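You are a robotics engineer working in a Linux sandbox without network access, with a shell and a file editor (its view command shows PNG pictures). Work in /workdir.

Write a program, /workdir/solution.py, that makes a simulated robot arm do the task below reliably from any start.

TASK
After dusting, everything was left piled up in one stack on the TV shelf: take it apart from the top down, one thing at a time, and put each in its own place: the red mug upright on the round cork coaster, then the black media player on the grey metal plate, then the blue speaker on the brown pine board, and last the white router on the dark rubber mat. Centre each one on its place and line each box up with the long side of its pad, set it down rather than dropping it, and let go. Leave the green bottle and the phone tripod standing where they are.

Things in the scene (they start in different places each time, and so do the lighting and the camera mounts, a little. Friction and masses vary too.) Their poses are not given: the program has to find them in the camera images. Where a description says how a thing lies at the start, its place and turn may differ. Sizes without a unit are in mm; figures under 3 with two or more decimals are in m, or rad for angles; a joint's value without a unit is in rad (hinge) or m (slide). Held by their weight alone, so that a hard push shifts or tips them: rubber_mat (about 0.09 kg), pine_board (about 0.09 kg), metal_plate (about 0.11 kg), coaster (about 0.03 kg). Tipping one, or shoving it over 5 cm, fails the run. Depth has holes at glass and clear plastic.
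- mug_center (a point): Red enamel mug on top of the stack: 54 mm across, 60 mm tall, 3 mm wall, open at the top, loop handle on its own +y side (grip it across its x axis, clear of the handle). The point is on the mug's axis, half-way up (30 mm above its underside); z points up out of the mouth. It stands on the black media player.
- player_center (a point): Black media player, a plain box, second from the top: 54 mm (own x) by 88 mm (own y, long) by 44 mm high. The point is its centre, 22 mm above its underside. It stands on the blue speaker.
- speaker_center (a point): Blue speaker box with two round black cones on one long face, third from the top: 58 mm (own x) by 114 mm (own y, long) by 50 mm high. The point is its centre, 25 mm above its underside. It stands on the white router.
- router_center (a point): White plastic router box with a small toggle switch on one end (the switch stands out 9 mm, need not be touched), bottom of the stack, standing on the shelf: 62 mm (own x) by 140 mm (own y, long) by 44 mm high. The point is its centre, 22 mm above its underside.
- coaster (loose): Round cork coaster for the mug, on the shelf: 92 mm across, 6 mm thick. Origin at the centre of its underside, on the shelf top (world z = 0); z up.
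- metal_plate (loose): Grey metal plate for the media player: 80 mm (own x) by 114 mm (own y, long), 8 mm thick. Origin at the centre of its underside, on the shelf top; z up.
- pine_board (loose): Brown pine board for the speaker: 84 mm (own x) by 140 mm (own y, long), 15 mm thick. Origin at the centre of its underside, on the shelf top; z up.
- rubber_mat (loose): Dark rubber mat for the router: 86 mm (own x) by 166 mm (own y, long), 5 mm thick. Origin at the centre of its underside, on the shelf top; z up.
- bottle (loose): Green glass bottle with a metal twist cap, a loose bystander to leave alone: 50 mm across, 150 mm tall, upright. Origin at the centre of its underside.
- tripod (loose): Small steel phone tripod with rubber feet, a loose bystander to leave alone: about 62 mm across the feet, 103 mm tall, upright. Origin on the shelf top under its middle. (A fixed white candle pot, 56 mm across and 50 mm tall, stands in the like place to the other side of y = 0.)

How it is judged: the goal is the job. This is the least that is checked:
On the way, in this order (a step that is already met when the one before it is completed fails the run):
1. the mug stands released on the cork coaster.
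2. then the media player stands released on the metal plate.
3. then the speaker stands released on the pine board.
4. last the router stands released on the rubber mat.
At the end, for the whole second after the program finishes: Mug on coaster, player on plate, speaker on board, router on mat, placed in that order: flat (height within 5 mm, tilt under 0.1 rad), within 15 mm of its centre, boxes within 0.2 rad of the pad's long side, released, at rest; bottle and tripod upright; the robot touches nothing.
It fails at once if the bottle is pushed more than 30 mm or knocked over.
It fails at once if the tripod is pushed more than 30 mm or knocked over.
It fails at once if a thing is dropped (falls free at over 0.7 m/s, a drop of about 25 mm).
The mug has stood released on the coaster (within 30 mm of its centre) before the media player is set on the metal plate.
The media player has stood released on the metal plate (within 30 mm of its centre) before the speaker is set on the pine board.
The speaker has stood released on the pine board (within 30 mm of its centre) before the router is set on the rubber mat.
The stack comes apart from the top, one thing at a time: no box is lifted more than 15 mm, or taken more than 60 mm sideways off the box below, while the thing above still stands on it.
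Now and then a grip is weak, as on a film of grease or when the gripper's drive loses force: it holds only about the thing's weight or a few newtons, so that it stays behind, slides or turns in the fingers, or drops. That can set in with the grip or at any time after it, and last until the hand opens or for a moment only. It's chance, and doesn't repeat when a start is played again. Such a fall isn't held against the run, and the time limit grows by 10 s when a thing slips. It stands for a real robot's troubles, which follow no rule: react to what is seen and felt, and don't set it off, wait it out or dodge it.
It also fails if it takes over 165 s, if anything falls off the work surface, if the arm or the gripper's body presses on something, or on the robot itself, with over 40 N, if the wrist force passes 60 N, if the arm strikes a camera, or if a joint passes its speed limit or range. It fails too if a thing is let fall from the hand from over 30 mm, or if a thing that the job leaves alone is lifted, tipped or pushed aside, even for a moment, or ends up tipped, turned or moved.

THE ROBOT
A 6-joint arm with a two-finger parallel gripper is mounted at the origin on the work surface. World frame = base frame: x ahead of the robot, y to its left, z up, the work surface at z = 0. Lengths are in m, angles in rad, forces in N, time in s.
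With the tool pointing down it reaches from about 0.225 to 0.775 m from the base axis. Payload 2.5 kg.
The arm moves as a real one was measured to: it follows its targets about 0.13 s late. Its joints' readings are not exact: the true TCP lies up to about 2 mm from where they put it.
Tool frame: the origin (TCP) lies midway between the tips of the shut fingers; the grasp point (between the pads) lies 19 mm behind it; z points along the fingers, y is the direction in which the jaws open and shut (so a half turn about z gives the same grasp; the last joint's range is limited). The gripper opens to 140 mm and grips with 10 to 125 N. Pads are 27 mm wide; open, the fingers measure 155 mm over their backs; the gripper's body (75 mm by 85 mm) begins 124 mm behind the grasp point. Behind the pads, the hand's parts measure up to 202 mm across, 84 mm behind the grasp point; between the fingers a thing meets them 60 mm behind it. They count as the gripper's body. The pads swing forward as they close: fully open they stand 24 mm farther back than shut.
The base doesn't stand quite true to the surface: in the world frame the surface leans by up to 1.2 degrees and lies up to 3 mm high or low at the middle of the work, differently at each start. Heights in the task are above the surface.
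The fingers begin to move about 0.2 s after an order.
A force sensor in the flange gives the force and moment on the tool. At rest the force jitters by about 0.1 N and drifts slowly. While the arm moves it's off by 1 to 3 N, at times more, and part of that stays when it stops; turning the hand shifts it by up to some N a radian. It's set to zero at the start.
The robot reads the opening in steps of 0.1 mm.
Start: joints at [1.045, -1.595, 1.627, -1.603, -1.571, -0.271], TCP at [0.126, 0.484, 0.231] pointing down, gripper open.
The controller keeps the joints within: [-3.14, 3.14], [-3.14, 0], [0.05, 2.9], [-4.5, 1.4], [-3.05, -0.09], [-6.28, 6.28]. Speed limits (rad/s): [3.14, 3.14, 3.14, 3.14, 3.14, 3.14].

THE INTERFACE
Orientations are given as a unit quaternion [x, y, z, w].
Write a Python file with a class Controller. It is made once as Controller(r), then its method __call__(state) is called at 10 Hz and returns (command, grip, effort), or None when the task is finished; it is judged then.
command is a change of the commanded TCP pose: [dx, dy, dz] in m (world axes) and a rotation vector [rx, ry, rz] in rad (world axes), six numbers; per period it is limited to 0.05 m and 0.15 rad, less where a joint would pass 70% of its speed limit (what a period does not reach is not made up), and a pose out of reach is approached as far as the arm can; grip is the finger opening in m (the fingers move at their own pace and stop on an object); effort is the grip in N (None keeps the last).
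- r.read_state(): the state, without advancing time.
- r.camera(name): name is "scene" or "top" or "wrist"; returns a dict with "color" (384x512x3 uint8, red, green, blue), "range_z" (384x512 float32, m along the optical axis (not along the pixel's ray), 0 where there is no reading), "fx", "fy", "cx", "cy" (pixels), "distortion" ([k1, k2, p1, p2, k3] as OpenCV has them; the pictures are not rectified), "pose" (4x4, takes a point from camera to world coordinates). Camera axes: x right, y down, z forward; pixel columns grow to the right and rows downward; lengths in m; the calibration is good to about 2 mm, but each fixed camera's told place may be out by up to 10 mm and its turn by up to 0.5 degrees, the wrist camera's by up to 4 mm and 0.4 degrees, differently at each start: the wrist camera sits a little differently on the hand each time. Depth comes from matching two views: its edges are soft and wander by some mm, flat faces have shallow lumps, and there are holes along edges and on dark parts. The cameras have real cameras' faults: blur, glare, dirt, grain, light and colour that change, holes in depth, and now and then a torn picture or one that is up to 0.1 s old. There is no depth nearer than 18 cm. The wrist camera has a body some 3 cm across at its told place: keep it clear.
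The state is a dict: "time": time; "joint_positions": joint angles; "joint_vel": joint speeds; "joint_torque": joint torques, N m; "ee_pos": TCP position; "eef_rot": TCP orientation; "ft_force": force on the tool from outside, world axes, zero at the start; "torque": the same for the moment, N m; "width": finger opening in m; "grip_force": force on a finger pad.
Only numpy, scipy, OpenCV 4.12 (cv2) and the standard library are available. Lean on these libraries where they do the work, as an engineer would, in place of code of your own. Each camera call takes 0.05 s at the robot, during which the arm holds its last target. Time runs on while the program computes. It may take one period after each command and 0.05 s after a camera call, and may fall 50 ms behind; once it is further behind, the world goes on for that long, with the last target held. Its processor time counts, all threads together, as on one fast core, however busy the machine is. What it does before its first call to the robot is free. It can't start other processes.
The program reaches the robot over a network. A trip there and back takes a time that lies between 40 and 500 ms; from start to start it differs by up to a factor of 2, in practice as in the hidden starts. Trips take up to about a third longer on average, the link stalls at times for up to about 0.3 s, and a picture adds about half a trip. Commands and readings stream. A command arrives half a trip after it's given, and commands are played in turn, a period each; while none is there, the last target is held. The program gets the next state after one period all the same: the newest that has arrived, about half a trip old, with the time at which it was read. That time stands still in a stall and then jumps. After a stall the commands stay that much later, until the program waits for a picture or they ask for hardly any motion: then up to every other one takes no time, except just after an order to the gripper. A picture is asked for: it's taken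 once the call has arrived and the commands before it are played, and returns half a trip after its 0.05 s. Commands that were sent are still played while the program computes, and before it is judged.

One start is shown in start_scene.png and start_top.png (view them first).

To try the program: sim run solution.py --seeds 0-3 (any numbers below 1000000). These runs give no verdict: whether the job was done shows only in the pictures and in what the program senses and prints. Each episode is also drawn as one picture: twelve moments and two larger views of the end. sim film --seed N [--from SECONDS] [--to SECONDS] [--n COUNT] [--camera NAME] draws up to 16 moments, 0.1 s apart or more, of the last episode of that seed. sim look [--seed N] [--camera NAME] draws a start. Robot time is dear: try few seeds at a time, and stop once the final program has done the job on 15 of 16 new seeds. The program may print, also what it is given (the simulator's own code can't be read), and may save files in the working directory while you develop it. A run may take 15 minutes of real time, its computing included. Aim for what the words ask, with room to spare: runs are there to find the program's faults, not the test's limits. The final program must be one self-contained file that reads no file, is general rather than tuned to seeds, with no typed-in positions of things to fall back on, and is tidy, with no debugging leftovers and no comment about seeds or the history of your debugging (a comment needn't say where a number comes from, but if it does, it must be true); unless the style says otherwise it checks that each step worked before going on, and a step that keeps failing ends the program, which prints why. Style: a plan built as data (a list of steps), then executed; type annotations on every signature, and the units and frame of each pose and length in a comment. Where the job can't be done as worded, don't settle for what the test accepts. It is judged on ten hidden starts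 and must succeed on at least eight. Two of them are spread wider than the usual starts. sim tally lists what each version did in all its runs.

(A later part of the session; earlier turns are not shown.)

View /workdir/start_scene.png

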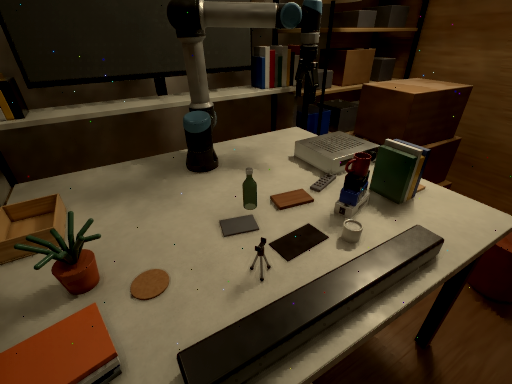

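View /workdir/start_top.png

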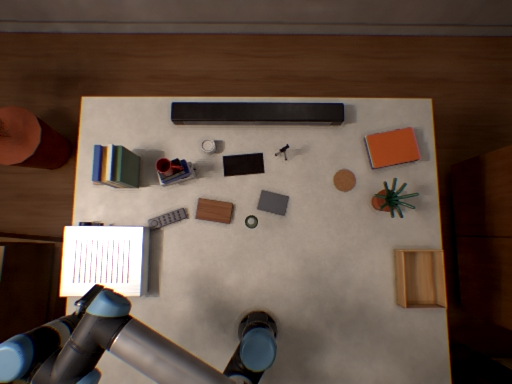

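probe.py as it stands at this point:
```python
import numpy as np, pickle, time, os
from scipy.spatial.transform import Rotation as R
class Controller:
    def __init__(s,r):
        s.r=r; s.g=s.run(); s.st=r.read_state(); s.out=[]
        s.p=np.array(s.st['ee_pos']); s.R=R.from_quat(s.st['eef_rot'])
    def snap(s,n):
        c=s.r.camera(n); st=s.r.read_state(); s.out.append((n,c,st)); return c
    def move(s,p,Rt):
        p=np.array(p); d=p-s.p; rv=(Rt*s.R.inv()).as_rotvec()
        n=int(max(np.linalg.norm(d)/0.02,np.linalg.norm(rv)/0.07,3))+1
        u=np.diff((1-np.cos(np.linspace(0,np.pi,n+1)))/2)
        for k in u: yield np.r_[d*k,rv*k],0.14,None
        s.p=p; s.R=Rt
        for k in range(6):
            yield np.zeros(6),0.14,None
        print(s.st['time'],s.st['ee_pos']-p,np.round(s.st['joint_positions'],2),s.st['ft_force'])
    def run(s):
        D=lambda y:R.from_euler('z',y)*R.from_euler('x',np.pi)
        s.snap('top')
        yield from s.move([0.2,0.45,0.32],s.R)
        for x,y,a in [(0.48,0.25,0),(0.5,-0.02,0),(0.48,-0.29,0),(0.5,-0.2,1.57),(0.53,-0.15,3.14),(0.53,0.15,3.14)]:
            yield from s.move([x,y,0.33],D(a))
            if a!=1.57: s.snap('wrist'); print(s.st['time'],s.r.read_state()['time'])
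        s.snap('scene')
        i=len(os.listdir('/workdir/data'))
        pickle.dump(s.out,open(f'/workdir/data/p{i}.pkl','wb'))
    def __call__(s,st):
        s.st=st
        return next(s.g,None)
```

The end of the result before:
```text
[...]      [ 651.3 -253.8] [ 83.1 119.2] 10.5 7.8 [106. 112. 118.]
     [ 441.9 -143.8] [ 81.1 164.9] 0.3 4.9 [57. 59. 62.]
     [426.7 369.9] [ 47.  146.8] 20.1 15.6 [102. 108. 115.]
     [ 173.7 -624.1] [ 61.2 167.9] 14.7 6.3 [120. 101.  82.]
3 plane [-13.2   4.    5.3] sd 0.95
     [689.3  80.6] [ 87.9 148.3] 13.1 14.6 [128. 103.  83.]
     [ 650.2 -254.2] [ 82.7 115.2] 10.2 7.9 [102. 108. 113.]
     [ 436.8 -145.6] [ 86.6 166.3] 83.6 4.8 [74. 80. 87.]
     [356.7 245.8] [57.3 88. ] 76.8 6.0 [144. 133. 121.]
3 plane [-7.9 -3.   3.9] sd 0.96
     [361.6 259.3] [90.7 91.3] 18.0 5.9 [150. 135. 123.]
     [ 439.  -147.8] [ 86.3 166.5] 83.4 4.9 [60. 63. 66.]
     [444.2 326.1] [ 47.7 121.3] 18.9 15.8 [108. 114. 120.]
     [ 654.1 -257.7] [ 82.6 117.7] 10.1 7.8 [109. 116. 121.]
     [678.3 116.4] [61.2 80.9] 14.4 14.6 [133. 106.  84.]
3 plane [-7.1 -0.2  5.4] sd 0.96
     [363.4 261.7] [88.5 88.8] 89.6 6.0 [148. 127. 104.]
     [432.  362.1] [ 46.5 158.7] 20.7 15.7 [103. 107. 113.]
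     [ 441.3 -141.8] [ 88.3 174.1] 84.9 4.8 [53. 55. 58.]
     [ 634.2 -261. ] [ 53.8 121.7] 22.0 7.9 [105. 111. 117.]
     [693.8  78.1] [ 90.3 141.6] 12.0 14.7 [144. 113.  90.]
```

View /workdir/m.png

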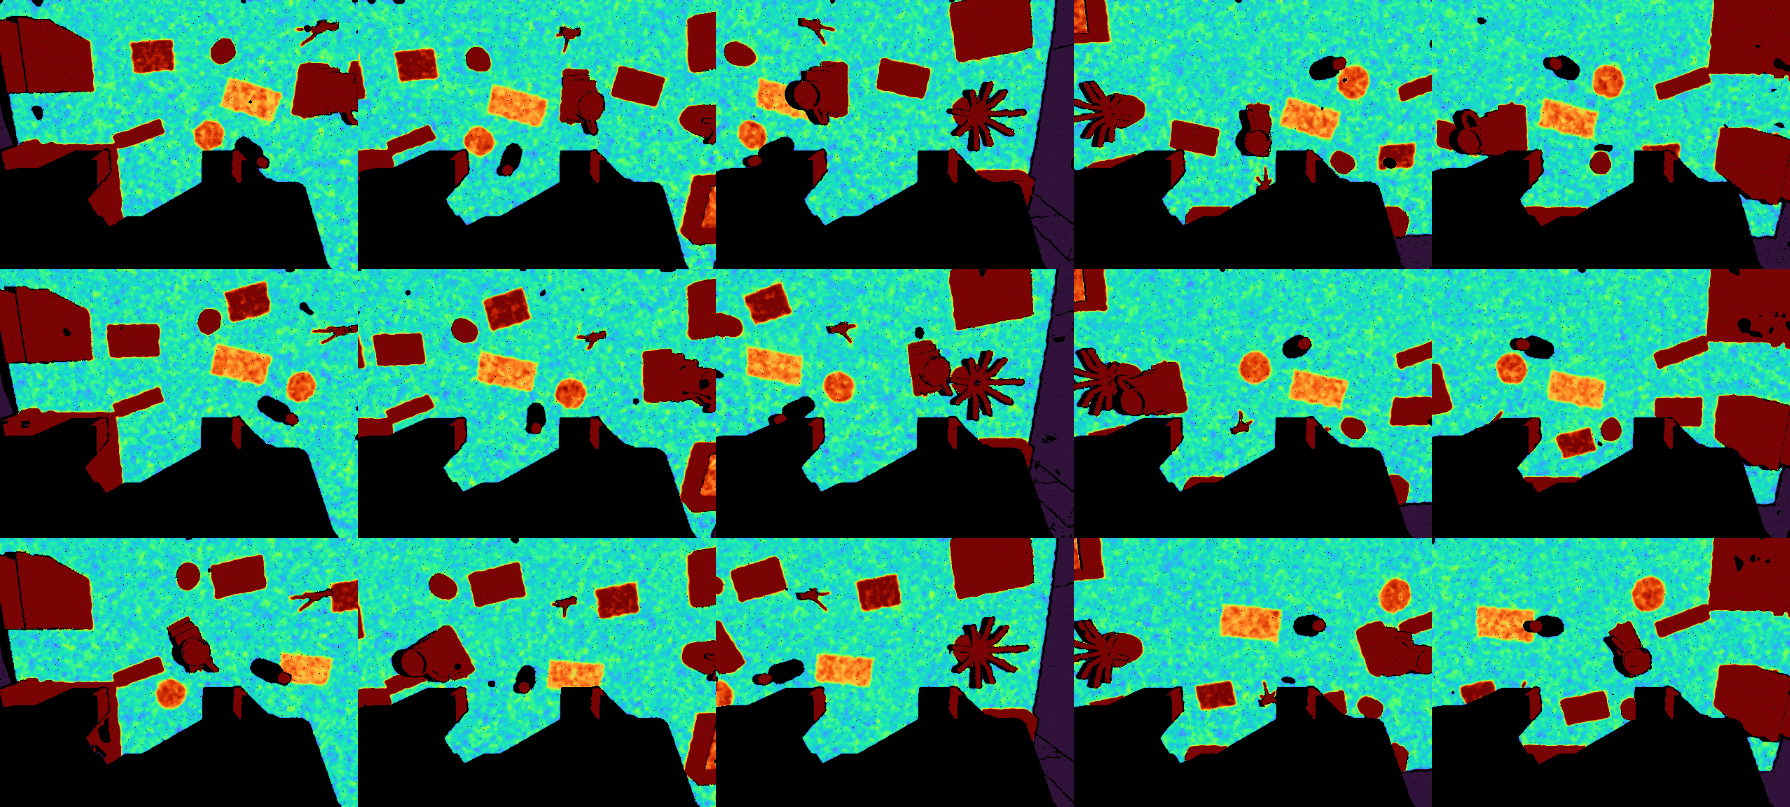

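```bash
cd /workdir; cat > solution.py <<'E'
"""Take the stack on the TV shelf apart and put each thing on its own pad.

Units are m, rad, N and s.  A pose is a 4x4 matrix.  Frames:
  world  the robot's base frame;
  shelf  the world frame levelled so that the shelf top is z = 0 (measured by the survey);
  tool   origin at the TCP, z along the fingers, y across the jaws, the camera on the +x side;
  thing  origin at the centre of its underside, z up, y along its long side (mug: to the handle).
Poses and points are in the shelf frame unless a comment says otherwise.
"""
from __future__ import annotations

from dataclasses import dataclass
from itertools import product
from typing import Any, Callable, Generator, Iterable, Optional

import cv2
import numpy as np
from scipy import ndimage, optimize
from scipy.spatial.transform import Rotation, Slerp

cv2.setNumThreads(1)

Array = np.ndarray
Command = tuple[Array, float, float]  # TCP step (m, rad; world axes), opening (m), effort (N)
Motion = Generator[Command, None, Any]
Check = Optional[Callable[[], None]]


class StepFailed(Exception):
    """A step did not do what it should; the message says why."""


@dataclass(frozen=True)
class Shape:
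    """A box or an upright cylinder; sizes in m along its own x, y and z."""
    name: str
    width: float
    length: float
    height: float
    round: bool = False


MUG = Shape("mug", 0.054, 0.054, 0.060, round=True)
PLAYER = Shape("media player", 0.054, 0.088, 0.044)
SPEAKER = Shape("speaker", 0.058, 0.114, 0.050)
ROUTER = Shape("router", 0.062, 0.140, 0.044)
STACK = (MUG, PLAYER, SPEAKER, ROUTER)  # from the top down
PAD_OF = {
    MUG: Shape("cork coaster", 0.092, 0.092, 0.006, round=True),
    PLAYER: Shape("metal plate", 0.080, 0.114, 0.008),
    SPEAKER: Shape("pine board", 0.084, 0.140, 0.015),
    ROUTER: Shape("rubber mat", 0.086, 0.166, 0.005),
}
BOTTLE = Shape("bottle", 0.050, 0.050, 0.150, round=True)
TRIPOD = Shape("tripod", 0.062, 0.062, 0.103, round=True)


# ---------------------------------------------------------------- geometry

def make_pose(position: Iterable[float] = (0, 0, 0), rotation: Optional[Rotation] = None) -> Array:
    """Pose from a position (m) and a rotation, both in the parent frame."""
    pose = np.eye(4)
    pose[:3, 3] = position
    if rotation is not None:
        pose[:3, :3] = rotation.as_matrix()
    return pose


def rotation_of(pose: Array) -> Rotation:
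    return Rotation.from_matrix(pose[:3, :3])


def yaw_of(pose: Array) -> float:
    """Turn (rad) about the parent's z axis, read from the pose's y axis."""
    return float(np.arctan2(-pose[0, 1], pose[1, 1]))


def wrap(angle: float, period: float = 2 * np.pi) -> float:
    """The angle (rad) brought within half a period of zero."""
    return (angle + period / 2) % period - period / 2


def upright(position: Iterable[float], yaw: float) -> Array:
    """Pose of a thing that stands at a position (m), turned by yaw (rad)."""
    return make_pose(position, Rotation.from_euler("z", yaw))


def hand_down(position: Iterable[float], yaw: float) -> Array:
    """Tool pose at a position (m), pointing down, the camera towards yaw (rad)."""
    return make_pose(position, Rotation.from_euler("xz", [np.pi, yaw]))


def raised(pose: Array, height: float) -> Array:
    """The pose moved up by height (m)."""
    return make_pose((0, 0, height)) @ pose


def transform(pose: Array, points: Array) -> Array:
    """Points (m) taken from the pose's own frame to its parent frame."""
    return points @ pose[:3, :3].T + pose[:3, 3]


def levelling(normal: Array) -> Rotation:
    """The shortest turn that takes the normal to +z."""
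    return Rotation.align_vectors([[0, 0, 1]], [normal])[0]


def fit_plane(points: Array, bands: Iterable[float]) -> tuple[Array, Array]:
    """Centre (m) and upward normal of a plane, refitted to the points within each band (m)."""
    centre, normal = np.median(points, axis=0), np.array([0.0, 0.0, 1.0])
    for band in bands:
        near = points[np.abs((points - centre) @ normal) < band]
        if len(near) < 20:
            raise StepFailed("too few depth readings for a plane")
        centre = near.mean(axis=0)
        normal = np.linalg.eigh(np.cov(near.T))[1][:, 0]
        normal = normal * np.sign(normal[2])
    return centre, normal


def fit_rectangle(xy: Array) -> tuple[Array, float, float, float]:
    """Centre (m), yaw (rad), width and length (m) of the rectangle that the points (m) fill."""
    yaw = np.radians(cv2.minAreaRect(xy.astype(np.float32))[2])
    axes = upright((0, 0, 0), yaw)[:2, :2]
    low, high = np.percentile(xy @ axes, [2, 98], axis=0)
    size = (high - low) / 0.96
    yaw += np.pi / 2 * (size[0] > size[1])
    return axes @ (low + high) / 2, yaw, size.min(), size.max()


def regions(mask: Array, least: int) -> list[Array]:
    """Masks of the connected regions that have at least so many pixels."""
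    count, labels, stats, _ = cv2.connectedComponentsWithStats(mask.astype(np.uint8))
    return [labels == i for i in range(1, count) if stats[i, cv2.CC_STAT_AREA] >= least]


def opened(mask: Array, size: int) -> Array:
    """The mask without its parts that are thinner than size (pixels)."""
    kernel = np.ones((size, size), np.uint8)
    return cv2.morphologyEx(mask.astype(np.uint8), cv2.MORPH_OPEN, kernel) > 0


# ---------------------------------------------------------------- seeing

class View:
    """One wrist picture as 3-D points, levelled on the shelf top that it shows."""

    def __init__(self, picture: dict[str, Any], rays: Array, camera: Array) -> None:
        """rays: each pixel's point at 1 m of range (camera frame); camera: its told pose."""
        depth = picture["range_z"]
        depth = np.where(depth > 0, depth, cv2.medianBlur(depth, 3))
        self.color = picture["color"]
        self.valid = depth > 0
        self.depth = depth
        self.local = rays * depth[..., None]  # m, camera frame
        sample = transform(camera, self.local[::4, ::4][self.valid[::4, ::4]])
        sample = sample[np.abs(sample[:, 2]) < 0.025]
        if len(sample) < 200:
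            raise StepFailed("the wrist camera does not show the shelf")
        centre, self.normal = fit_plane(sample, (0.015, 0.008, 0.004, 0.0025, 0.002, 0.002))
        self.told = camera
        altitude = (camera[:3, 3] - centre) @ self.normal  # m, camera above the shelf
        self.floor = camera[2, 3] - altitude  # m, the shelf's height as the arm has it here
        self.camera = make_pose((*camera[:2, 3], altitude),
                                levelling(self.normal) * rotation_of(camera))
        self.points = transform(self.camera, self.local).astype(np.float32)
        self.points[~self.valid] = (0, 0, -1)
        self.height = cv2.medianBlur(np.ascontiguousarray(self.points[..., 2]), 5)  # m


def pixel_rays(picture: dict[str, Any]) -> Array:
    """Each pixel's point at 1 m of range, in the camera frame, the lens distortion undone."""
    rows, columns = picture["range_z"].shape
    matrix = np.array([[picture["fx"], 0, picture["cx"]], [0, picture["fy"], picture["cy"]], [0, 0, 1]])
    pixels = np.dstack(np.meshgrid(np.arange(columns), np.arange(rows))).astype(np.float32)
    flat = cv2.undistortPoints(pixels.reshape(-1, 1, 2), matrix, np.asarray(picture["distortion"]))
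    return np.dstack([flat.reshape(rows, columns, 2), np.ones((rows, columns), np.float32)])


def find_pads(view: View) -> dict[Shape, Array]:
    """Poses of the pads that the view shows whole, told apart by thickness and outline."""
    found = {}
    for region in regions(opened((view.height > 0.0028) & (view.height < 0.02), 7), 500):
        thickness = np.median(view.height[region])
        top = region & view.valid & (view.height > thickness / 2)
        centre, yaw, width, length = fit_rectangle(view.points[top][:, :2])
        for pad in PAD_OF.values():
            spread = 0.93 if pad.round else 1.0  # a disc's points thin out towards its sides
            misfit = max(abs(width - spread * pad.width), abs(length - spread * pad.length))
            if misfit < 0.006 and abs(thickness - pad.height) < 0.0018:
                found[pad] = upright((*centre, 0), yaw)
    return found
E
cat > an2.py <<'E'
import pickle,time
from solution import *
np.set_printoptions(precision=1,suppress=True)
ims=[]
for f in [1,2,3]:
  d=pickle.load(open(f'data/p{f}.pkl','rb')); H=np.full((200,330),-.02)
  for n,c,st in d:
    if n!='wrist':continue
    t=time.time();rays=pixel_rays(c);t1=time.time(); v=View(c,rays,c['pose']);t2=time.time(); p=find_pads(v)
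    print(f,round(t1-t,3),round(t2-t1,3),round(time.time()-t2,3),round(v.floor*1e3,1),{k.name[:4]:(q[:2,3]*1e3,round(np.degrees(yaw_of(q))%180,1)) for k,q in sorted(p.items(),key=lambda a:a[0].name)})
    P=v.points[v.valid&(v.points[...,2]<.28)]
    ij=((P[:,:2]-[0.1,-0.66])/.004).astype(int); ok=(ij>=0).all(1)&(ij<H.shape).all(1)
    np.maximum.at(H,tuple(ij[ok].T),P[ok,2])
  b=cv2.applyColorMap(np.clip((H+0.02)/0.24*255,0,255).astype('u1'),cv2.COLORMAP_TURBO)
  ims.append(cv2.resize(b[::-1,::-1][10:160],None,fx=3,fy=3,interpolation=0))
cv2.imwrite('m.png',np.vstack(ims))
E
python3 an2.py
```

View /workdir/m.png

```text
1 0.023 0.025 0.011 1.4 {'cork': (array([421.3, 143.1]), np.float64(1.3)), 'meta': (array([642.4, 305.8]), np.float64(5.0)), 'rubb': (array([526. ,  22.7]), np.float64(164.2))}
1 0.02 0.019 0.011 -2.4 {'cork': (array([421.3, 142.9]), np.float64(43.1)), 'meta': (array([643.4, 305.7]), np.float64(3.4)), 'pine': (array([ 583.6, -324.9]), np.float64(167.7)), 'rubb': (array([527.1,  22.7]), np.float64(165.2))}
1 0.019 0.016 0.006 -6.1 {'cork': (array([421.7, 141.3]), np.float64(0.9)), 'pine': (array([ 583.9, -326. ]), np.float64(167.7))}
1 0.019 0.016 0.011 -5.0 {'cork': (array([427.7, 139.8]), np.float64(95.1)), 'meta': (array([647.6, 305.1]), np.float64(4.5)), 'pine': (array([ 589.2, -326.7]), np.float64(168.8)), 'rubb': (array([532.4,  21.2]), np.float64(164.7))}
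1 0.024 0.015 0.008 -0.9 {'cork': (array([425.6, 141.7]), np.float64(89.4)), 'rubb': (array([532. ,  22.2]), np.float64(164.3))}
2 0.019 0.02 0.01 1.2 {'cork': (array([ 465.8, -135.1]), np.float64(7.7)), 'meta': (array([694.5,  48.2]), np.float64(15.7)), 'pine': (array([593.5, 360.1]), np.float64(179.6)), 'rubb': (array([528.5,  55.8]), np.float64(168.5))}
2 0.018 0.018 0.011 -0.1 {'cork': (array([ 464.8, -134. ]), np.float64(179.3)), 'meta': (array([694.3,  48.1]), np.float64(15.0)), 'pine': (array([593.8, 359.1]), np.float64(179.9)), 'rubb': (array([528.3,  55.4]), np.float64(169.5))}
2 0.019 0.016 0.007 -1.9 {'cork': (array([ 464.7, -134.7]), np.float64(178.5)), 'meta': (array([693.5,  47.4]), np.float64(15.5)), 'rubb': (array([527.4,  53.6]), np.float64(168.0))}
2 0.024 0.018 0.009 -3.7 {'cork': (array([ 463.1, -135.2]), np.float64(89.9)), 'rubb': (array([525.8,  54.4]), np.float64(168.9))}
2 0.023 0.016 0.009 -2.0 {'cork': (array([ 464.1, -133.6]), np.float64(179.2)), 'meta': (array([692.,  48.]), np.float64(13.8)), 'pine': (array([590.7, 361.2]), np.float64(0.3)), 'rubb': (array([526.8,  54.8]), np.float64(170.0))}
3 0.023 0.017 0.009 5.2 {'cork': (array([370.2, 260.8]), np.float64(87.8)), 'pine': (array([696.7,  77. ]), np.float64(12.3)), 'rubb': (array([ 444.3, -146.7]), np.float64(175.3))}
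3 0.026 0.019 0.009 3.9 {'meta': (array([ 657.7, -256.1]), np.float64(10.3)), 'pine': (array([696.3,  76.1]), np.float64(12.0))}
3 0.024 0.018 0.008 3.3 {'meta': (array([ 657.3, -256.5]), np.float64(10.5)), 'pine': (array([695.9,  74.9]), np.float64(13.1)), 'rubb': (array([ 443.9, -147.8]), np.float64(173.3))}
3 0.024 0.018 0.009 4.7 {'cork': (array([367.3, 260.6]), np.float64(71.8)), 'meta': (array([ 657. , -254.5]), np.float64(8.9)), 'rubb': (array([ 443.1, -146.4]), np.float64(173.3))}
3 0.022 0.015 0.009 5.7 {'cork': (array([367.6, 261.9]), np.float64(1.3)), 'pine': (array([695.7,  79.1]), np.float64(11.6)), 'rubb': (array([ 443.6, -145.2]), np.float64(175.1))}
```

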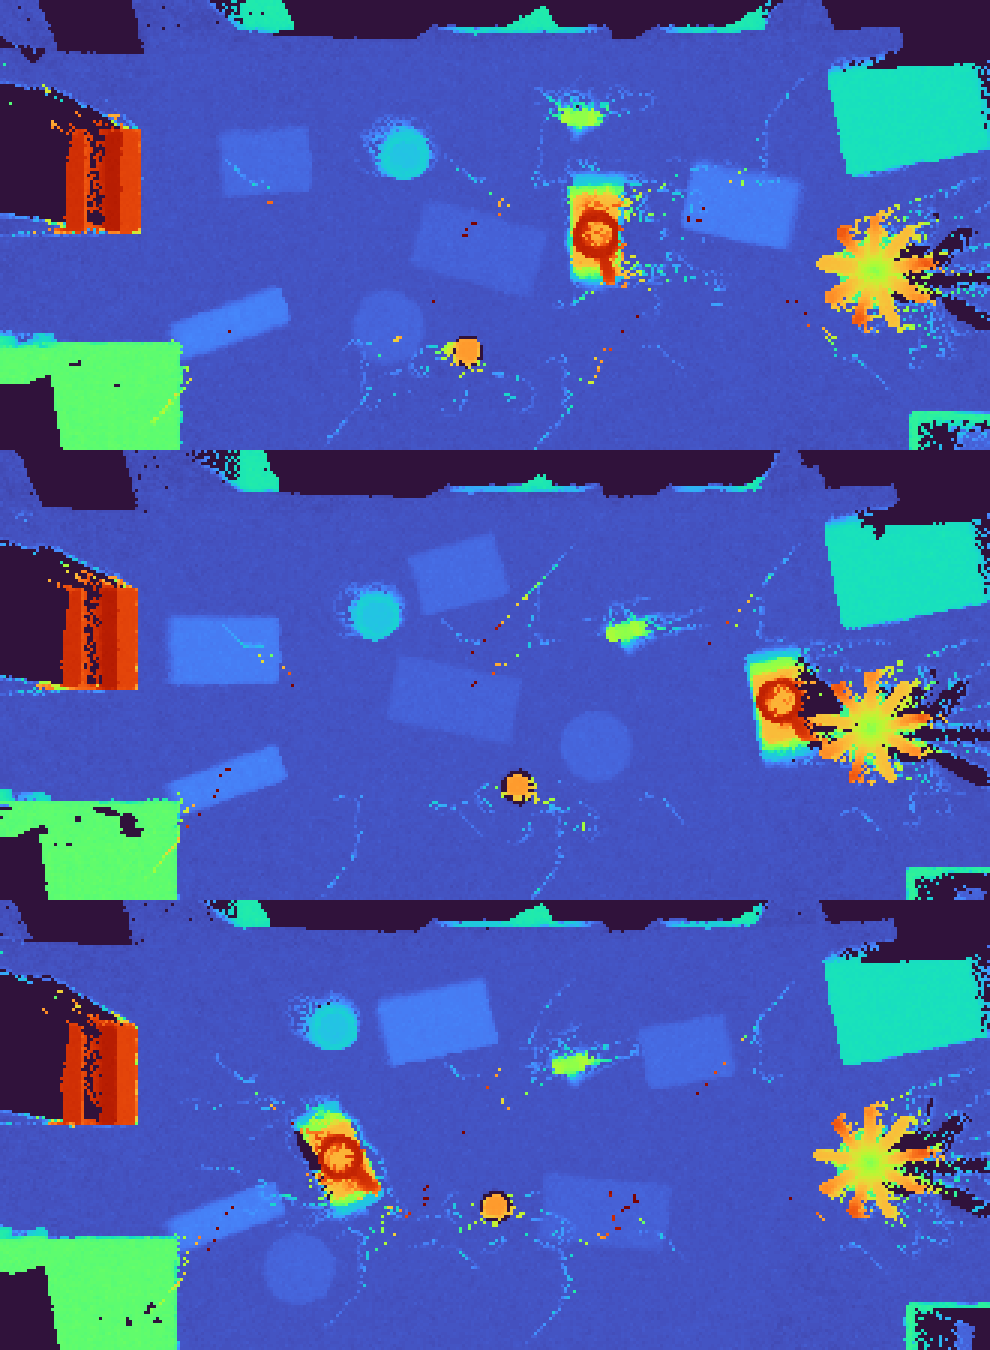

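```bash
cd /workdir; python3 - <<'E'
s=open('solution.py').read()
s=s.replace('''        self.valid = depth > 0
''','''        jump = cv2.morphologyEx(depth, cv2.MORPH_GRADIENT, np.ones((3, 3), np.uint8))
        self.valid = depth > 0
        self.solid = self.valid & (jump < 0.02)  # without the readings smeared across edges
''')
s+='''

def find_box(view: View, box: Shape, where: Array) -> Array:
    """Pose of the box whose top face is the highest surface among the pixels marked in where."""
    where = opened(where & view.valid, 5)
    if where.sum() < 300:
        raise StepFailed(f"the {box.name} is not in sight")
    level = np.percentile(view.height[where], 95)
    top = max(regions(where & (view.height > level - 0.02), 1), key=np.sum)
    centre, normal = fit_plane(view.points[top], (0.02, 0.006, 0.003, 0.002))
    face = make_pose(centre, levelling(normal).inv())
    points = transform(np.linalg.inv(face), view.points)
    near = regions(opened(view.valid & (np.abs(points[..., 2]) < 0.008), 5), 1)
    top = max(near, key=lambda region: (region & top).sum())
    middle, yaw, width, length = fit_rectangle(points[top][:, :2])
    print("   box", box.name, round(width, 4), round(length, 4))
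    if max(abs(width - box.width), abs(length - box.length)) > 0.01:
        raise StepFailed(f"the top face seen is {width:.3f} by {length:.3f} m, not the {box.name}'s")
    return face @ upright((*middle, -box.height), yaw)


def find_mug(view: View, where: Array) -> Array:
    """Pose of the upright mug whose rim is the highest thing among the pixels marked in where."""
    where = where & view.valid
    if where.sum() < 300:
        raise StepFailed("the mug is not in sight")
    level = np.percentile(view.height[where], 98)
    points = view.points[where & (view.height > level - 0.035)].astype(float)
    rim = points[points[:, 2] > level - 0.006]
    radius = MUG.width / 2 - 0.0015
    fit = optimize.least_squares(lambda c: np.linalg.norm(rim[:, :2] - c, axis=1) - radius,
                                 np.median(rim[:, :2], axis=0), loss="cauchy", f_scale=0.002)
    ring = rim[np.abs(fit.fun) < 0.004]
    offsets = points[:, :2] - fit.x
    handle = offsets[np.linalg.norm(offsets, axis=1) > radius + 0.009]
    direction = np.median(handle, axis=0)
    print("   mug", len(ring), len(rim), len(handle), level, np.percentile(ring[:, 2], [50, 80]))
    return upright((*fit.x, np.percentile(ring[:, 2], 80) - MUG.height), np.arctan2(-direction[0], direction[1]))


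# ---------------------------------------------------------------- keeping clear

CELL = 0.004  # m, side of a map cell
MAP_CORNER = np.array([0.05, -0.72])  # m, xy
MAP_CELLS = (230, 360)
HANDLE_REACH = 0.036  # m, how far the handle stands out from the mug's wall


def cells_of(points: Array) -> tuple[Array, Array]:
    """Row and column of the map cell under each point (m)."""
    index = np.clip((points[..., :2] - MAP_CORNER) / CELL, 0, np.subtract(MAP_CELLS, 1)).astype(int)
    return index[..., 0], index[..., 1]


CELL_XY = MAP_CORNER + (np.dstack(np.indices(MAP_CELLS)) + 0.5) * CELL  # m, each cell's centre


def height_map(views: list[View]) -> Array:
    """Height (m) of the highest thing seen over each map cell."""
    heights = np.zeros(MAP_CELLS, np.float32)
    for view in views:
        points = view.points[view.solid & (view.depth > 0.26)]  # the fingers are nearer
        np.maximum.at(heights, cells_of(points), points[:, 2])
    return np.minimum(heights, cv2.dilate(cv2.medianBlur(heights, 3), np.ones((3, 3), np.uint8)))


def lattice(low: Iterable[float], high: Iterable[float], pitch: float = 0.008) -> Array:
    """Points (m) on the faces of the block between two corners (m), at most pitch (m) apart."""
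    axes = [np.linspace(a, b, int(np.ceil((b - a) / pitch)) + 1) for a, b in zip(low, high)]
    shell = np.ones([len(axis) for axis in axes], bool)
    shell[1:-1, 1:-1, 1:-1] = False
    return np.stack(np.meshgrid(*axes, indexing="ij"), axis=-1)[shell]


def thing_points(thing: Shape) -> Array:
    """Points (m, the thing's frame) that outline it."""
    x, y = thing.width / 2, thing.length / 2
    points = lattice((-x, -y, 0), (x, y, thing.height))
    if thing.round:
        points[:, :2] *= x / np.maximum(np.linalg.norm(points[:, :2], axis=1, keepdims=True), x)
    if thing is MUG:
        points = np.vstack([points, lattice((-0.005, y, 0.01), (0.005, y + HANDLE_REACH, 0.055))])
    return points


def pad_setback(opening: float) -> float:
    """How far (m) the finger tips stand behind the TCP at an opening (m): they swing on 0.1 m links."""
    return 0.1 - float(np.sqrt(0.1 ** 2 - (opening / 2 - 0.005) ** 2))


def hand_points(opening: float) -> Array:
    """Points (m, tool frame) that outline the fingers, their links, the body and the camera."""
    tip, jaw = -pad_setback(opening), opening / 2
    links = max(jaw + 0.032, 0.066)
    half = np.vstack([lattice((-0.014, jaw, tip - 0.06), (0.014, jaw + 0.009, tip)),
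                      lattice((-0.015, jaw, -0.16), (0.015, links, tip - 0.058), 0.012),
                      lattice((-0.04, 0, -0.25), (0.04, 0.045, -0.14), 0.016),
                      lattice((0.05, 0, -0.25), (0.1, 0.03, -0.2), 0.016)])
    return np.vstack([half, half * (1, -1, 1)])


def stamp(heights: Array, points: Array) -> None:
    """Raise the map over the outline of the points (m) to the highest of them."""
    rows, columns = cells_of(points)
    outline = cv2.convexHull(np.column_stack([columns, rows]).astype(np.int32))
    inside = cv2.fillConvexPoly(np.zeros(MAP_CELLS, np.uint8), outline, 1) > 0
    heights[inside] = np.maximum(heights[inside], points[:, 2].max())


class Clearance:
    """Sideways distance from any point to the things in a height map that reach up to it."""
    LAYER = 0.005  # m

    def __init__(self, heights: Array) -> None:
        levels = np.arange(0.02, 0.26, self.LAYER)
        self.distance = CELL * np.array([
            cv2.distanceTransform((heights < level - 0.008).astype(np.uint8), cv2.DIST_L2, 5)
            for level in levels]) - CELL / 2

    def __call__(self, points: Array) -> Array:
        layers = np.clip((points[:, 2] - 0.02) / self.LAYER, 0, len(self.distance) - 1).astype(int)
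        return self.distance[(layers, *cells_of(points))]


# ---------------------------------------------------------------- moving

PERIOD = 0.1  # s
FULL_OPENING = 0.14  # m
EFFORT = 40.0  # N


class Arm:
    """Turns tool poses (shelf frame) into the robot's stream of small steps."""

    def __init__(self, state: dict[str, Any]) -> None:
        self.state = state
        self.shelf = np.eye(4)  # the shelf frame's pose in the world frame
        self.opening = FULL_OPENING  # m, as ordered
        self.target = self.pose()  # the tool pose last ordered

    def pose(self) -> Array:
        """The tool pose last read."""
        world = make_pose(self.state["ee_pos"], Rotation.from_quat(self.state["eef_rot"]))
        return np.linalg.inv(self.shelf) @ world

    def force(self) -> Array:
        """Force on the tool (N, world axes)."""
        return np.asarray(self.state["ft_force"], float)

    def set_shelf(self, shelf: Array) -> None:
        """Work from now on in the frame that has this pose in the world frame."""
        self.target = np.linalg.inv(shelf) @ self.shelf @ self.target
        self.shelf = shelf

    def step(self, pose: Array) -> Motion:
        """Order a nearby tool pose and let one period pass."""
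        old, new = self.shelf @ self.target, self.shelf @ pose
        turn = (rotation_of(new) * rotation_of(old).inv()).as_rotvec()
        self.target = pose
        yield np.concatenate([new[:3, 3] - old[:3, 3], turn]), self.opening, EFFORT

    def wait(self, seconds: float) -> Motion:
        for _ in range(round(seconds / PERIOD)):
            yield from self.step(self.target)

    def move(self, goal: Array, speed: float = 0.25, check: Check = None) -> Motion:
        """Go straight to a tool pose at a mean speed (m/s), easing in and out."""
        start = self.target
        rotations = Slerp([0, 1], Rotation.concatenate([rotation_of(start), rotation_of(goal)]))
        distance = np.linalg.norm(goal[:3, 3] - start[:3, 3])
        angle = (rotation_of(goal) * rotation_of(start).inv()).magnitude()
        seconds = max(distance / speed, angle / 0.85, np.sqrt(distance * 4), 0.2)
        for share in (1 - np.cos(np.linspace(0, np.pi, int(seconds / PERIOD) + 2)[1:])) / 2:
            position = start[:3, 3] + share * (goal[:3, 3] - start[:3, 3])
            yield from self.step(make_pose(position, rotations(share)))
            if check:
                check()

    def settle(self, check: Check = None) -> Motion:
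        """Wait until the arm stands at its target; make up what the robot cut from the steps."""
        still, stamp = 0, self.state["time"]
        for _ in range(40):
            yield from self.step(self.target)
            if check:
                check()
            if self.state["time"] == stamp:
                continue
            stamp = self.state["time"]
            still = still + 1 if np.abs(self.state["joint_vel"]).max() < 0.012 else 0
            error = np.linalg.inv(self.pose()) @ self.target
            if still and np.linalg.norm(error[:3, 3]) < 0.001 and rotation_of(error).magnitude() < 0.005:
                return
            if still >= 10:
                goal, self.target, still = self.target, self.pose(), 0
                yield from self.move(goal, 0.1, check)
        raise StepFailed("the arm does not reach its target")

    def grip(self, opening: float) -> Motion:
        """Order an opening (m) and wait until the fingers have reached it or have stopped."""
        self.opening = opening
        start = last = self.state
        for _ in range(40):
            yield from self.step(self.target)
            now = self.state
            begun = abs(now["width"] - start["width"]) > 0.002 or now["time"] > start["time"] + 1.2
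            stopped = now["time"] > last["time"] and abs(now["width"] - last["width"]) < 0.0003
            if abs(now["width"] - opening) < 0.002 or (begun and stopped):
                return
            last = now


# ---------------------------------------------------------------- the job

CAMERA_AHEAD = 0.075  # m, along the tool's x axis
SURVEY = ((0.47, 0.25, 0.0), (0.49, -0.02, 0.0), (0.47, -0.29, 0.0),  # TCP x, y (m), yaw (rad); world
          (0.53, -0.17, np.pi), (0.53, 0.17, np.pi))
SURVEY_HEIGHT = 0.33  # m
TRAVEL_HEIGHT = 0.25  # m, TCP height at which the empty hand clears everything


@dataclass(frozen=True)
class Grasp:
    hold: Array  # tool pose in the thing's frame
    goal: Array  # the thing's pose on its pad
    opening: float  # m, on the way in and out


class Job:
    """What is known of the scene, and the actions that the plan's steps name."""

    def __init__(self, robot: Any) -> None:
        self.robot = robot
        self.arm = Arm(robot.read_state())
        self.rays: Optional[Array] = None
        self.mount = np.eye(4)  # the wrist camera's true pose in its told frame
        self.scenery = np.zeros(MAP_CELLS, np.float32)  # m, heights of all but the stack
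        self.pads: dict[Shape, Array] = {}
        self.poses: dict[Shape, Array] = {}  # where each thing of the stack is believed to be
        self.grasp: Grasp

    def picture(self) -> dict[str, Any]:
        picture = self.robot.camera("wrist")
        if self.rays is None:
            self.rays = pixel_rays(picture)
        return picture

    def view(self, picture: dict[str, Any]) -> View:
        return View(picture, self.rays, np.linalg.inv(self.arm.shelf) @ picture["pose"] @ self.mount)

    def travel(self, goal: Array) -> Motion:
        """Take the empty hand to a tool pose, turning it the way that keeps the last joint in range."""
        arm = self.arm
        start, end = arm.target, goal
        turn = wrap(yaw_of(end) - yaw_of(start))
        if abs(turn) > 3.0:
            yield from arm.move(upright(start[:3, 3], 0.3) @ make_pose(rotation=rotation_of(start)))
        yield from arm.move(goal)
        yield from arm.settle()

    def survey(self, _: Optional[Shape]) -> Motion:
        arm = self.arm
        yield from arm.move(raised(arm.target, SURVEY_HEIGHT - arm.target[2, 3]))
        pictures = []
        for x, y, yaw in SURVEY:
            yield from self.travel(hand_down((x, y, SURVEY_HEIGHT), yaw))
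            pictures.append(self.picture())
        views = [self.view(picture) for picture in pictures]
        outward = np.array([np.cos(yaw) for *_, yaw in SURVEY]) > 0
        normals = np.array([view.normal for view in views])
        normal = normals[outward].mean(axis=0) + normals[~outward].mean(axis=0)
        tilt = levelling(normal).inv()
        floor = np.mean([view.told[:3, 3] - view.camera[2, 3] * tilt.apply((0, 0, 1)) for view in views], axis=0)
        arm.set_shelf(make_pose(floor, tilt) @ make_pose(-floor * (1, 1, 0)))
        views = [self.view(picture) for picture in pictures]
        sightings = [(pad, pose, view) for view in views for pad, pose in find_pads(view).items()]
        pads = list(PAD_OF.values())
        design = np.vstack([np.hstack([np.kron(np.eye(4)[pads.index(pad)], np.eye(2)),
                                       -(view.camera[:3, :3] @ rotation_of(view.camera).inv().as_matrix() @ upright((0,0,0), yaw_of(view.camera))[:3, :3])[:2, :2]])
                            for pad, _, view in sightings])
        sol = np.linalg.lstsq(design, np.concatenate([pose[:2, 3] for _, pose, _ in sightings]), rcond=None)[0]
        cam = views[0].camera
        self.mount = make_pose(cam[:3, :3].T @ upright((0,0,0), yaw_of(cam))[:3, :3] @ (*sol[-2:], 0))
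        print("mount", self.mount[:3, 3], [round(v.floor, 4) for v in views])
        views = [self.view(picture) for picture in pictures]
        seen = [find_pads(view) for view in views]
        for pad in pads:
            poses = [found[pad] for found in seen if pad in found]
            if not poses:
                raise StepFailed(f"the {pad.name} was not found")
            yaw = np.angle(sum(np.exp(2j * yaw_of(pose)) for pose in poses)) / 2
            self.pads[pad] = upright(np.median([pose[:3, 3] for pose in poses], axis=0), yaw)
            print(pad.name, np.round([pose[:2, 3] for pose in poses], 4).tolist())
        heights = height_map(views)
        red = np.vstack([v.points[v.solid & (v.height > 0.185) & (v.height < 0.21) & (v.color[..., 0] > 1.4 * v.color[..., 1:].max(axis=2))] for v in views])
        centre = np.median(red[:, :2], axis=0)
        near = np.linalg.norm(CELL_XY - centre, axis=2) < 0.085
        heights[near] = 0
        level = 0
        for thing in STACK[::-1]:
            self.poses[thing] = upright((*centre, level), 0)
            level += thing.height
        self.scenery = heights

    def locate(self, thing: Shape) -> Motion:
        arm = self.arm
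        guess = self.poses[thing]
        yaw = yaw_of(arm.target @ np.diag([1, -1, -1, 1]))
        pose = hand_down(guess[:3, 3] + (0, 0, thing.height), yaw) @ make_pose((-0.06, 0, -0.08))
        self.arm.opening = FULL_OPENING
        pose[2, 3] = max(pose[2, 3], 0.22)
        yield from self.travel(pose)
        view = self.view(self.picture())
        self.floor = view.floor
        where = (np.linalg.norm(view.points[..., :2] - guess[:2, 3], axis=2) < 0.08) & (view.height > guess[2, 3] + 0.015) & (view.height < guess[2, 3] + thing.height + 0.012)
        self.poses[thing] = find_mug(view, where) if thing is MUG else find_box(view, thing, where)
        print("located", thing.name, self.poses[thing][:3, 3].round(4), round(yaw_of(self.poses[thing]), 3), self.poses[thing][:2, 2].round(3), view.floor)

    def pick(self, thing: Shape) -> Motion:
        arm = self.arm
        pose = self.poses[thing]
        tip = 0.018 if thing is MUG else thing.height - 0.036
        holds = [hand_down((0, 0, tip - pad_setback(thing.width)), a) for a in (np.pi / 2, -np.pi / 2)]
        hold = min(holds, key=lambda h: (rotation_of(pose @ h) * rotation_of(arm.target).inv()).magnitude())
        pad = PAD_OF[thing]
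        yaw = yaw_of(pose) + (0 if thing.round else wrap(yaw_of(self.pads[pad]) - yaw_of(pose), np.pi))
        self.grasp = Grasp(hold, upright(self.pads[pad][:3, 3] + (0, 0, pad.height), yaw), thing.width + 0.024)
        at = raised(pose @ hold, self.floor)
        arm.opening = self.grasp.opening
        yield from arm.move(raised(at, arm.target[2, 3] - at[2, 3]))
        yield from arm.move(at, 0.12)
        yield from arm.settle()
        yield from arm.grip(0.0)
        self.picture()
        yield from arm.move(raised(at, 0.02), 0.1)
        yield from arm.settle()
        self.picture()

    def place(self, thing: Shape) -> Motion:
        arm = self.arm
        at = self.grasp.goal @ self.grasp.hold
        yield from arm.move(raised(arm.target, 0.21 - arm.target[2, 3]))
        yield from arm.move(raised(at, 0.21 - at[2, 3]))
        yield from arm.move(raised(at, 0.015))
        yield from arm.settle()
        view = self.view(self.picture())
        at = raised(at, view.floor)
        print("floor", view.floor)
        yield from arm.move(raised(at, 0.004), 0.05)
        yield from arm.settle()
        rest = arm.force()
        for _ in range(25):
            yield from arm.step(raised(arm.target, -0.0004))
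            if arm.force()[2] - rest[2] > 3:
                break
        print("touch", arm.pose()[2, 3] - at[2, 3])
        yield from arm.wait(0.8)
        yield from arm.grip(self.grasp.opening)
        yield from arm.move(raised(arm.target, TRAVEL_HEIGHT - arm.target[2, 3]))
        self.poses[thing] = self.grasp.goal
        yield from self.locate(thing)
        print("error", self.poses[thing][:3, 3] - self.grasp.goal[:3, 3], wrap(yaw_of(self.poses[thing]) - yaw_of(self.grasp.goal), np.pi))
        yield from arm.move(raised(arm.target, TRAVEL_HEIGHT - arm.target[2, 3]))


class Controller:
    def __init__(self, r: Any) -> None:
        self.job = Job(r)
        self.run = self.execute()

    def execute(self) -> Motion:
        try:
            yield from self.job.survey(None)
            for thing in STACK:
                yield from self.job.locate(thing)
                yield from self.job.pick(thing)
                yield from self.job.place(thing)
        except StepFailed as failure:
            print("stopped", failure)

    def __call__(self, state: dict[str, Any]) -> Optional[Command]:
        self.job.arm.state = state
        return next(self.run, None)
'''
open('solution.py','w').write(s)
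E
cat > logtail.py <<'E'

import pickle as _pk, os as _os, traceback as _tb
_Base = Controller
class _R:
    def __init__(s, r, o): s.r = r; s.o = o
    def read_state(s): return s.r.read_state()
    def camera(s, n):
        c = s.r.camera(n); j = s.o.job
        s.o.pics.append(dict(c=c, st=dict(j.arm.state), shelf=j.arm.shelf, mount=j.mount, poses={k.name: v for k, v in j.poses.items()}, target=j.arm.target, name=n))
        return c
class Controller(_Base):
    def __init__(s, r):
        s.pics = []; s.log = []
        super().__init__(_R(r, s))
    def __call__(s, st):
        try: out = super().__call__(st)
        except Exception: print(_tb.format_exc()); out = None
        s.log.append((dict(st), out))
        if out is None or st['time'] > 160 and not getattr(s, 'saved', 0):
            s.saved = 1
            n = len(_os.listdir('/workdir/data')); f = f'/workdir/data/r{n}_{_os.getpid()}.pkl'
            _pk.dump(dict(pics=s.pics, log=s.log, scenery=s.job.scenery), open(f, 'wb')); print('saved', f)
        return out
E
cat > go.sh <<'E'
cat solution.py logtail.py > dev.py; sim run dev.py --seeds $1
E
bash go.sh 6
```

```text
seed 6: ran (75.12 s, 0.24 s of it while the program computed)
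  peaks (forces smoothed over 0.04 s; joint_speed as a share of its limit): {'wrist_N': 43.42, 'joint_speed': 0.59}
  printed:
    mount [-9.99953804e-04  4.09455139e-04  8.22876474e-05] [np.float64(0.0004), np.float64(-0.0), np.float64(-0.0002), np.float64(-0.0003), np.float64(0.0001)]
    cork coaster [[0.3637, 0.2631], [0.3616, 0.262], [0.3641, 0.2619]]
    metal plate [[0.6521, -0.2536], [0.6512, -0.2543], [0.652, -0.2536]]
    pine board [[0.6912, 0.0793], [0.6903, 0.078], [0.6895, 0.0772], [0.6909, 0.0795]]
    rubber mat [[0.4392, -0.1453], [0.4389, -0.1444], [0.4375, -0.1455], [0.438, -0.1454], [0.439, -0.1454]]
       mug 365 469 200 0.19544578 [0.19502378 0.19674079]
    located mug [0.5104 0.208  0.1367] 2.417 [0. 0.] 8.54222229810242e-05
    floor 0.0007632924759451987
    touch -0.001170226753897427
       mug 267 370 127 0.061027043 [0.06158014 0.06445003]
    located mug [0.3655 0.2621 0.0045] 2.414 [0. 0.] 0.0005471193606489955
    error [ 0.00176427  0.00014531 -0.00154997] -0.0027811830258950287
       box media player 0.052 0.086
    located media player [0.5088 0.2065 0.0939] 2.037 [ 0.002 -0.   ] 0.00010598238780862301
    floor -0.00020007454979203976
    touch -0.00011849260896516951
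       box media player 0.0523 0.0841
    located media player [ 0.6534 -0.2532  0.0079] 0.189 [0.003 0.002] -0.0004031806232264734
    error [ 0.00144085  0.00048273 -0.00010443] 0.004394684391899162
       box speaker 0.056 0.1104
    located speaker [0.5102 0.21   0.0438] 2.051 [ 0.001 -0.006] 0.00022249546619662608
    floor -0.00025301517096226744
    touch 0.00011777957536208972
       box speaker 0.0558 0.1091
    located speaker [0.6924 0.0771 0.0149] 0.197 [ 0.007 -0.   ] -0.00032163963178583055
    error [ 0.00176908 -0.00152365 -0.00010698] -0.01533752603287386
       box router 0.0601 0.1377
    located router [ 5.089e-01  2.118e-01 -1.000e-04] 2.028 [-0.001 -0.001] 0.0002292233859842452
    floor 0.0003285439517154709
    touch -0.0001840941672430832
       box router 0.0596 0.1366
    located router [ 0.441  -0.1456  0.005 ] 3.053 [-0.001  0.   ] 6.964190944785953e-05
    error [ 2.13496665e-03 -2.25404244e-04 -2.61849792e-05] 0.00684057837999541
    saved /workdir/data/r4_5598.pkl
seed 6 drawn, picture: /workdir/pics/film_5_6.png
1 run
```

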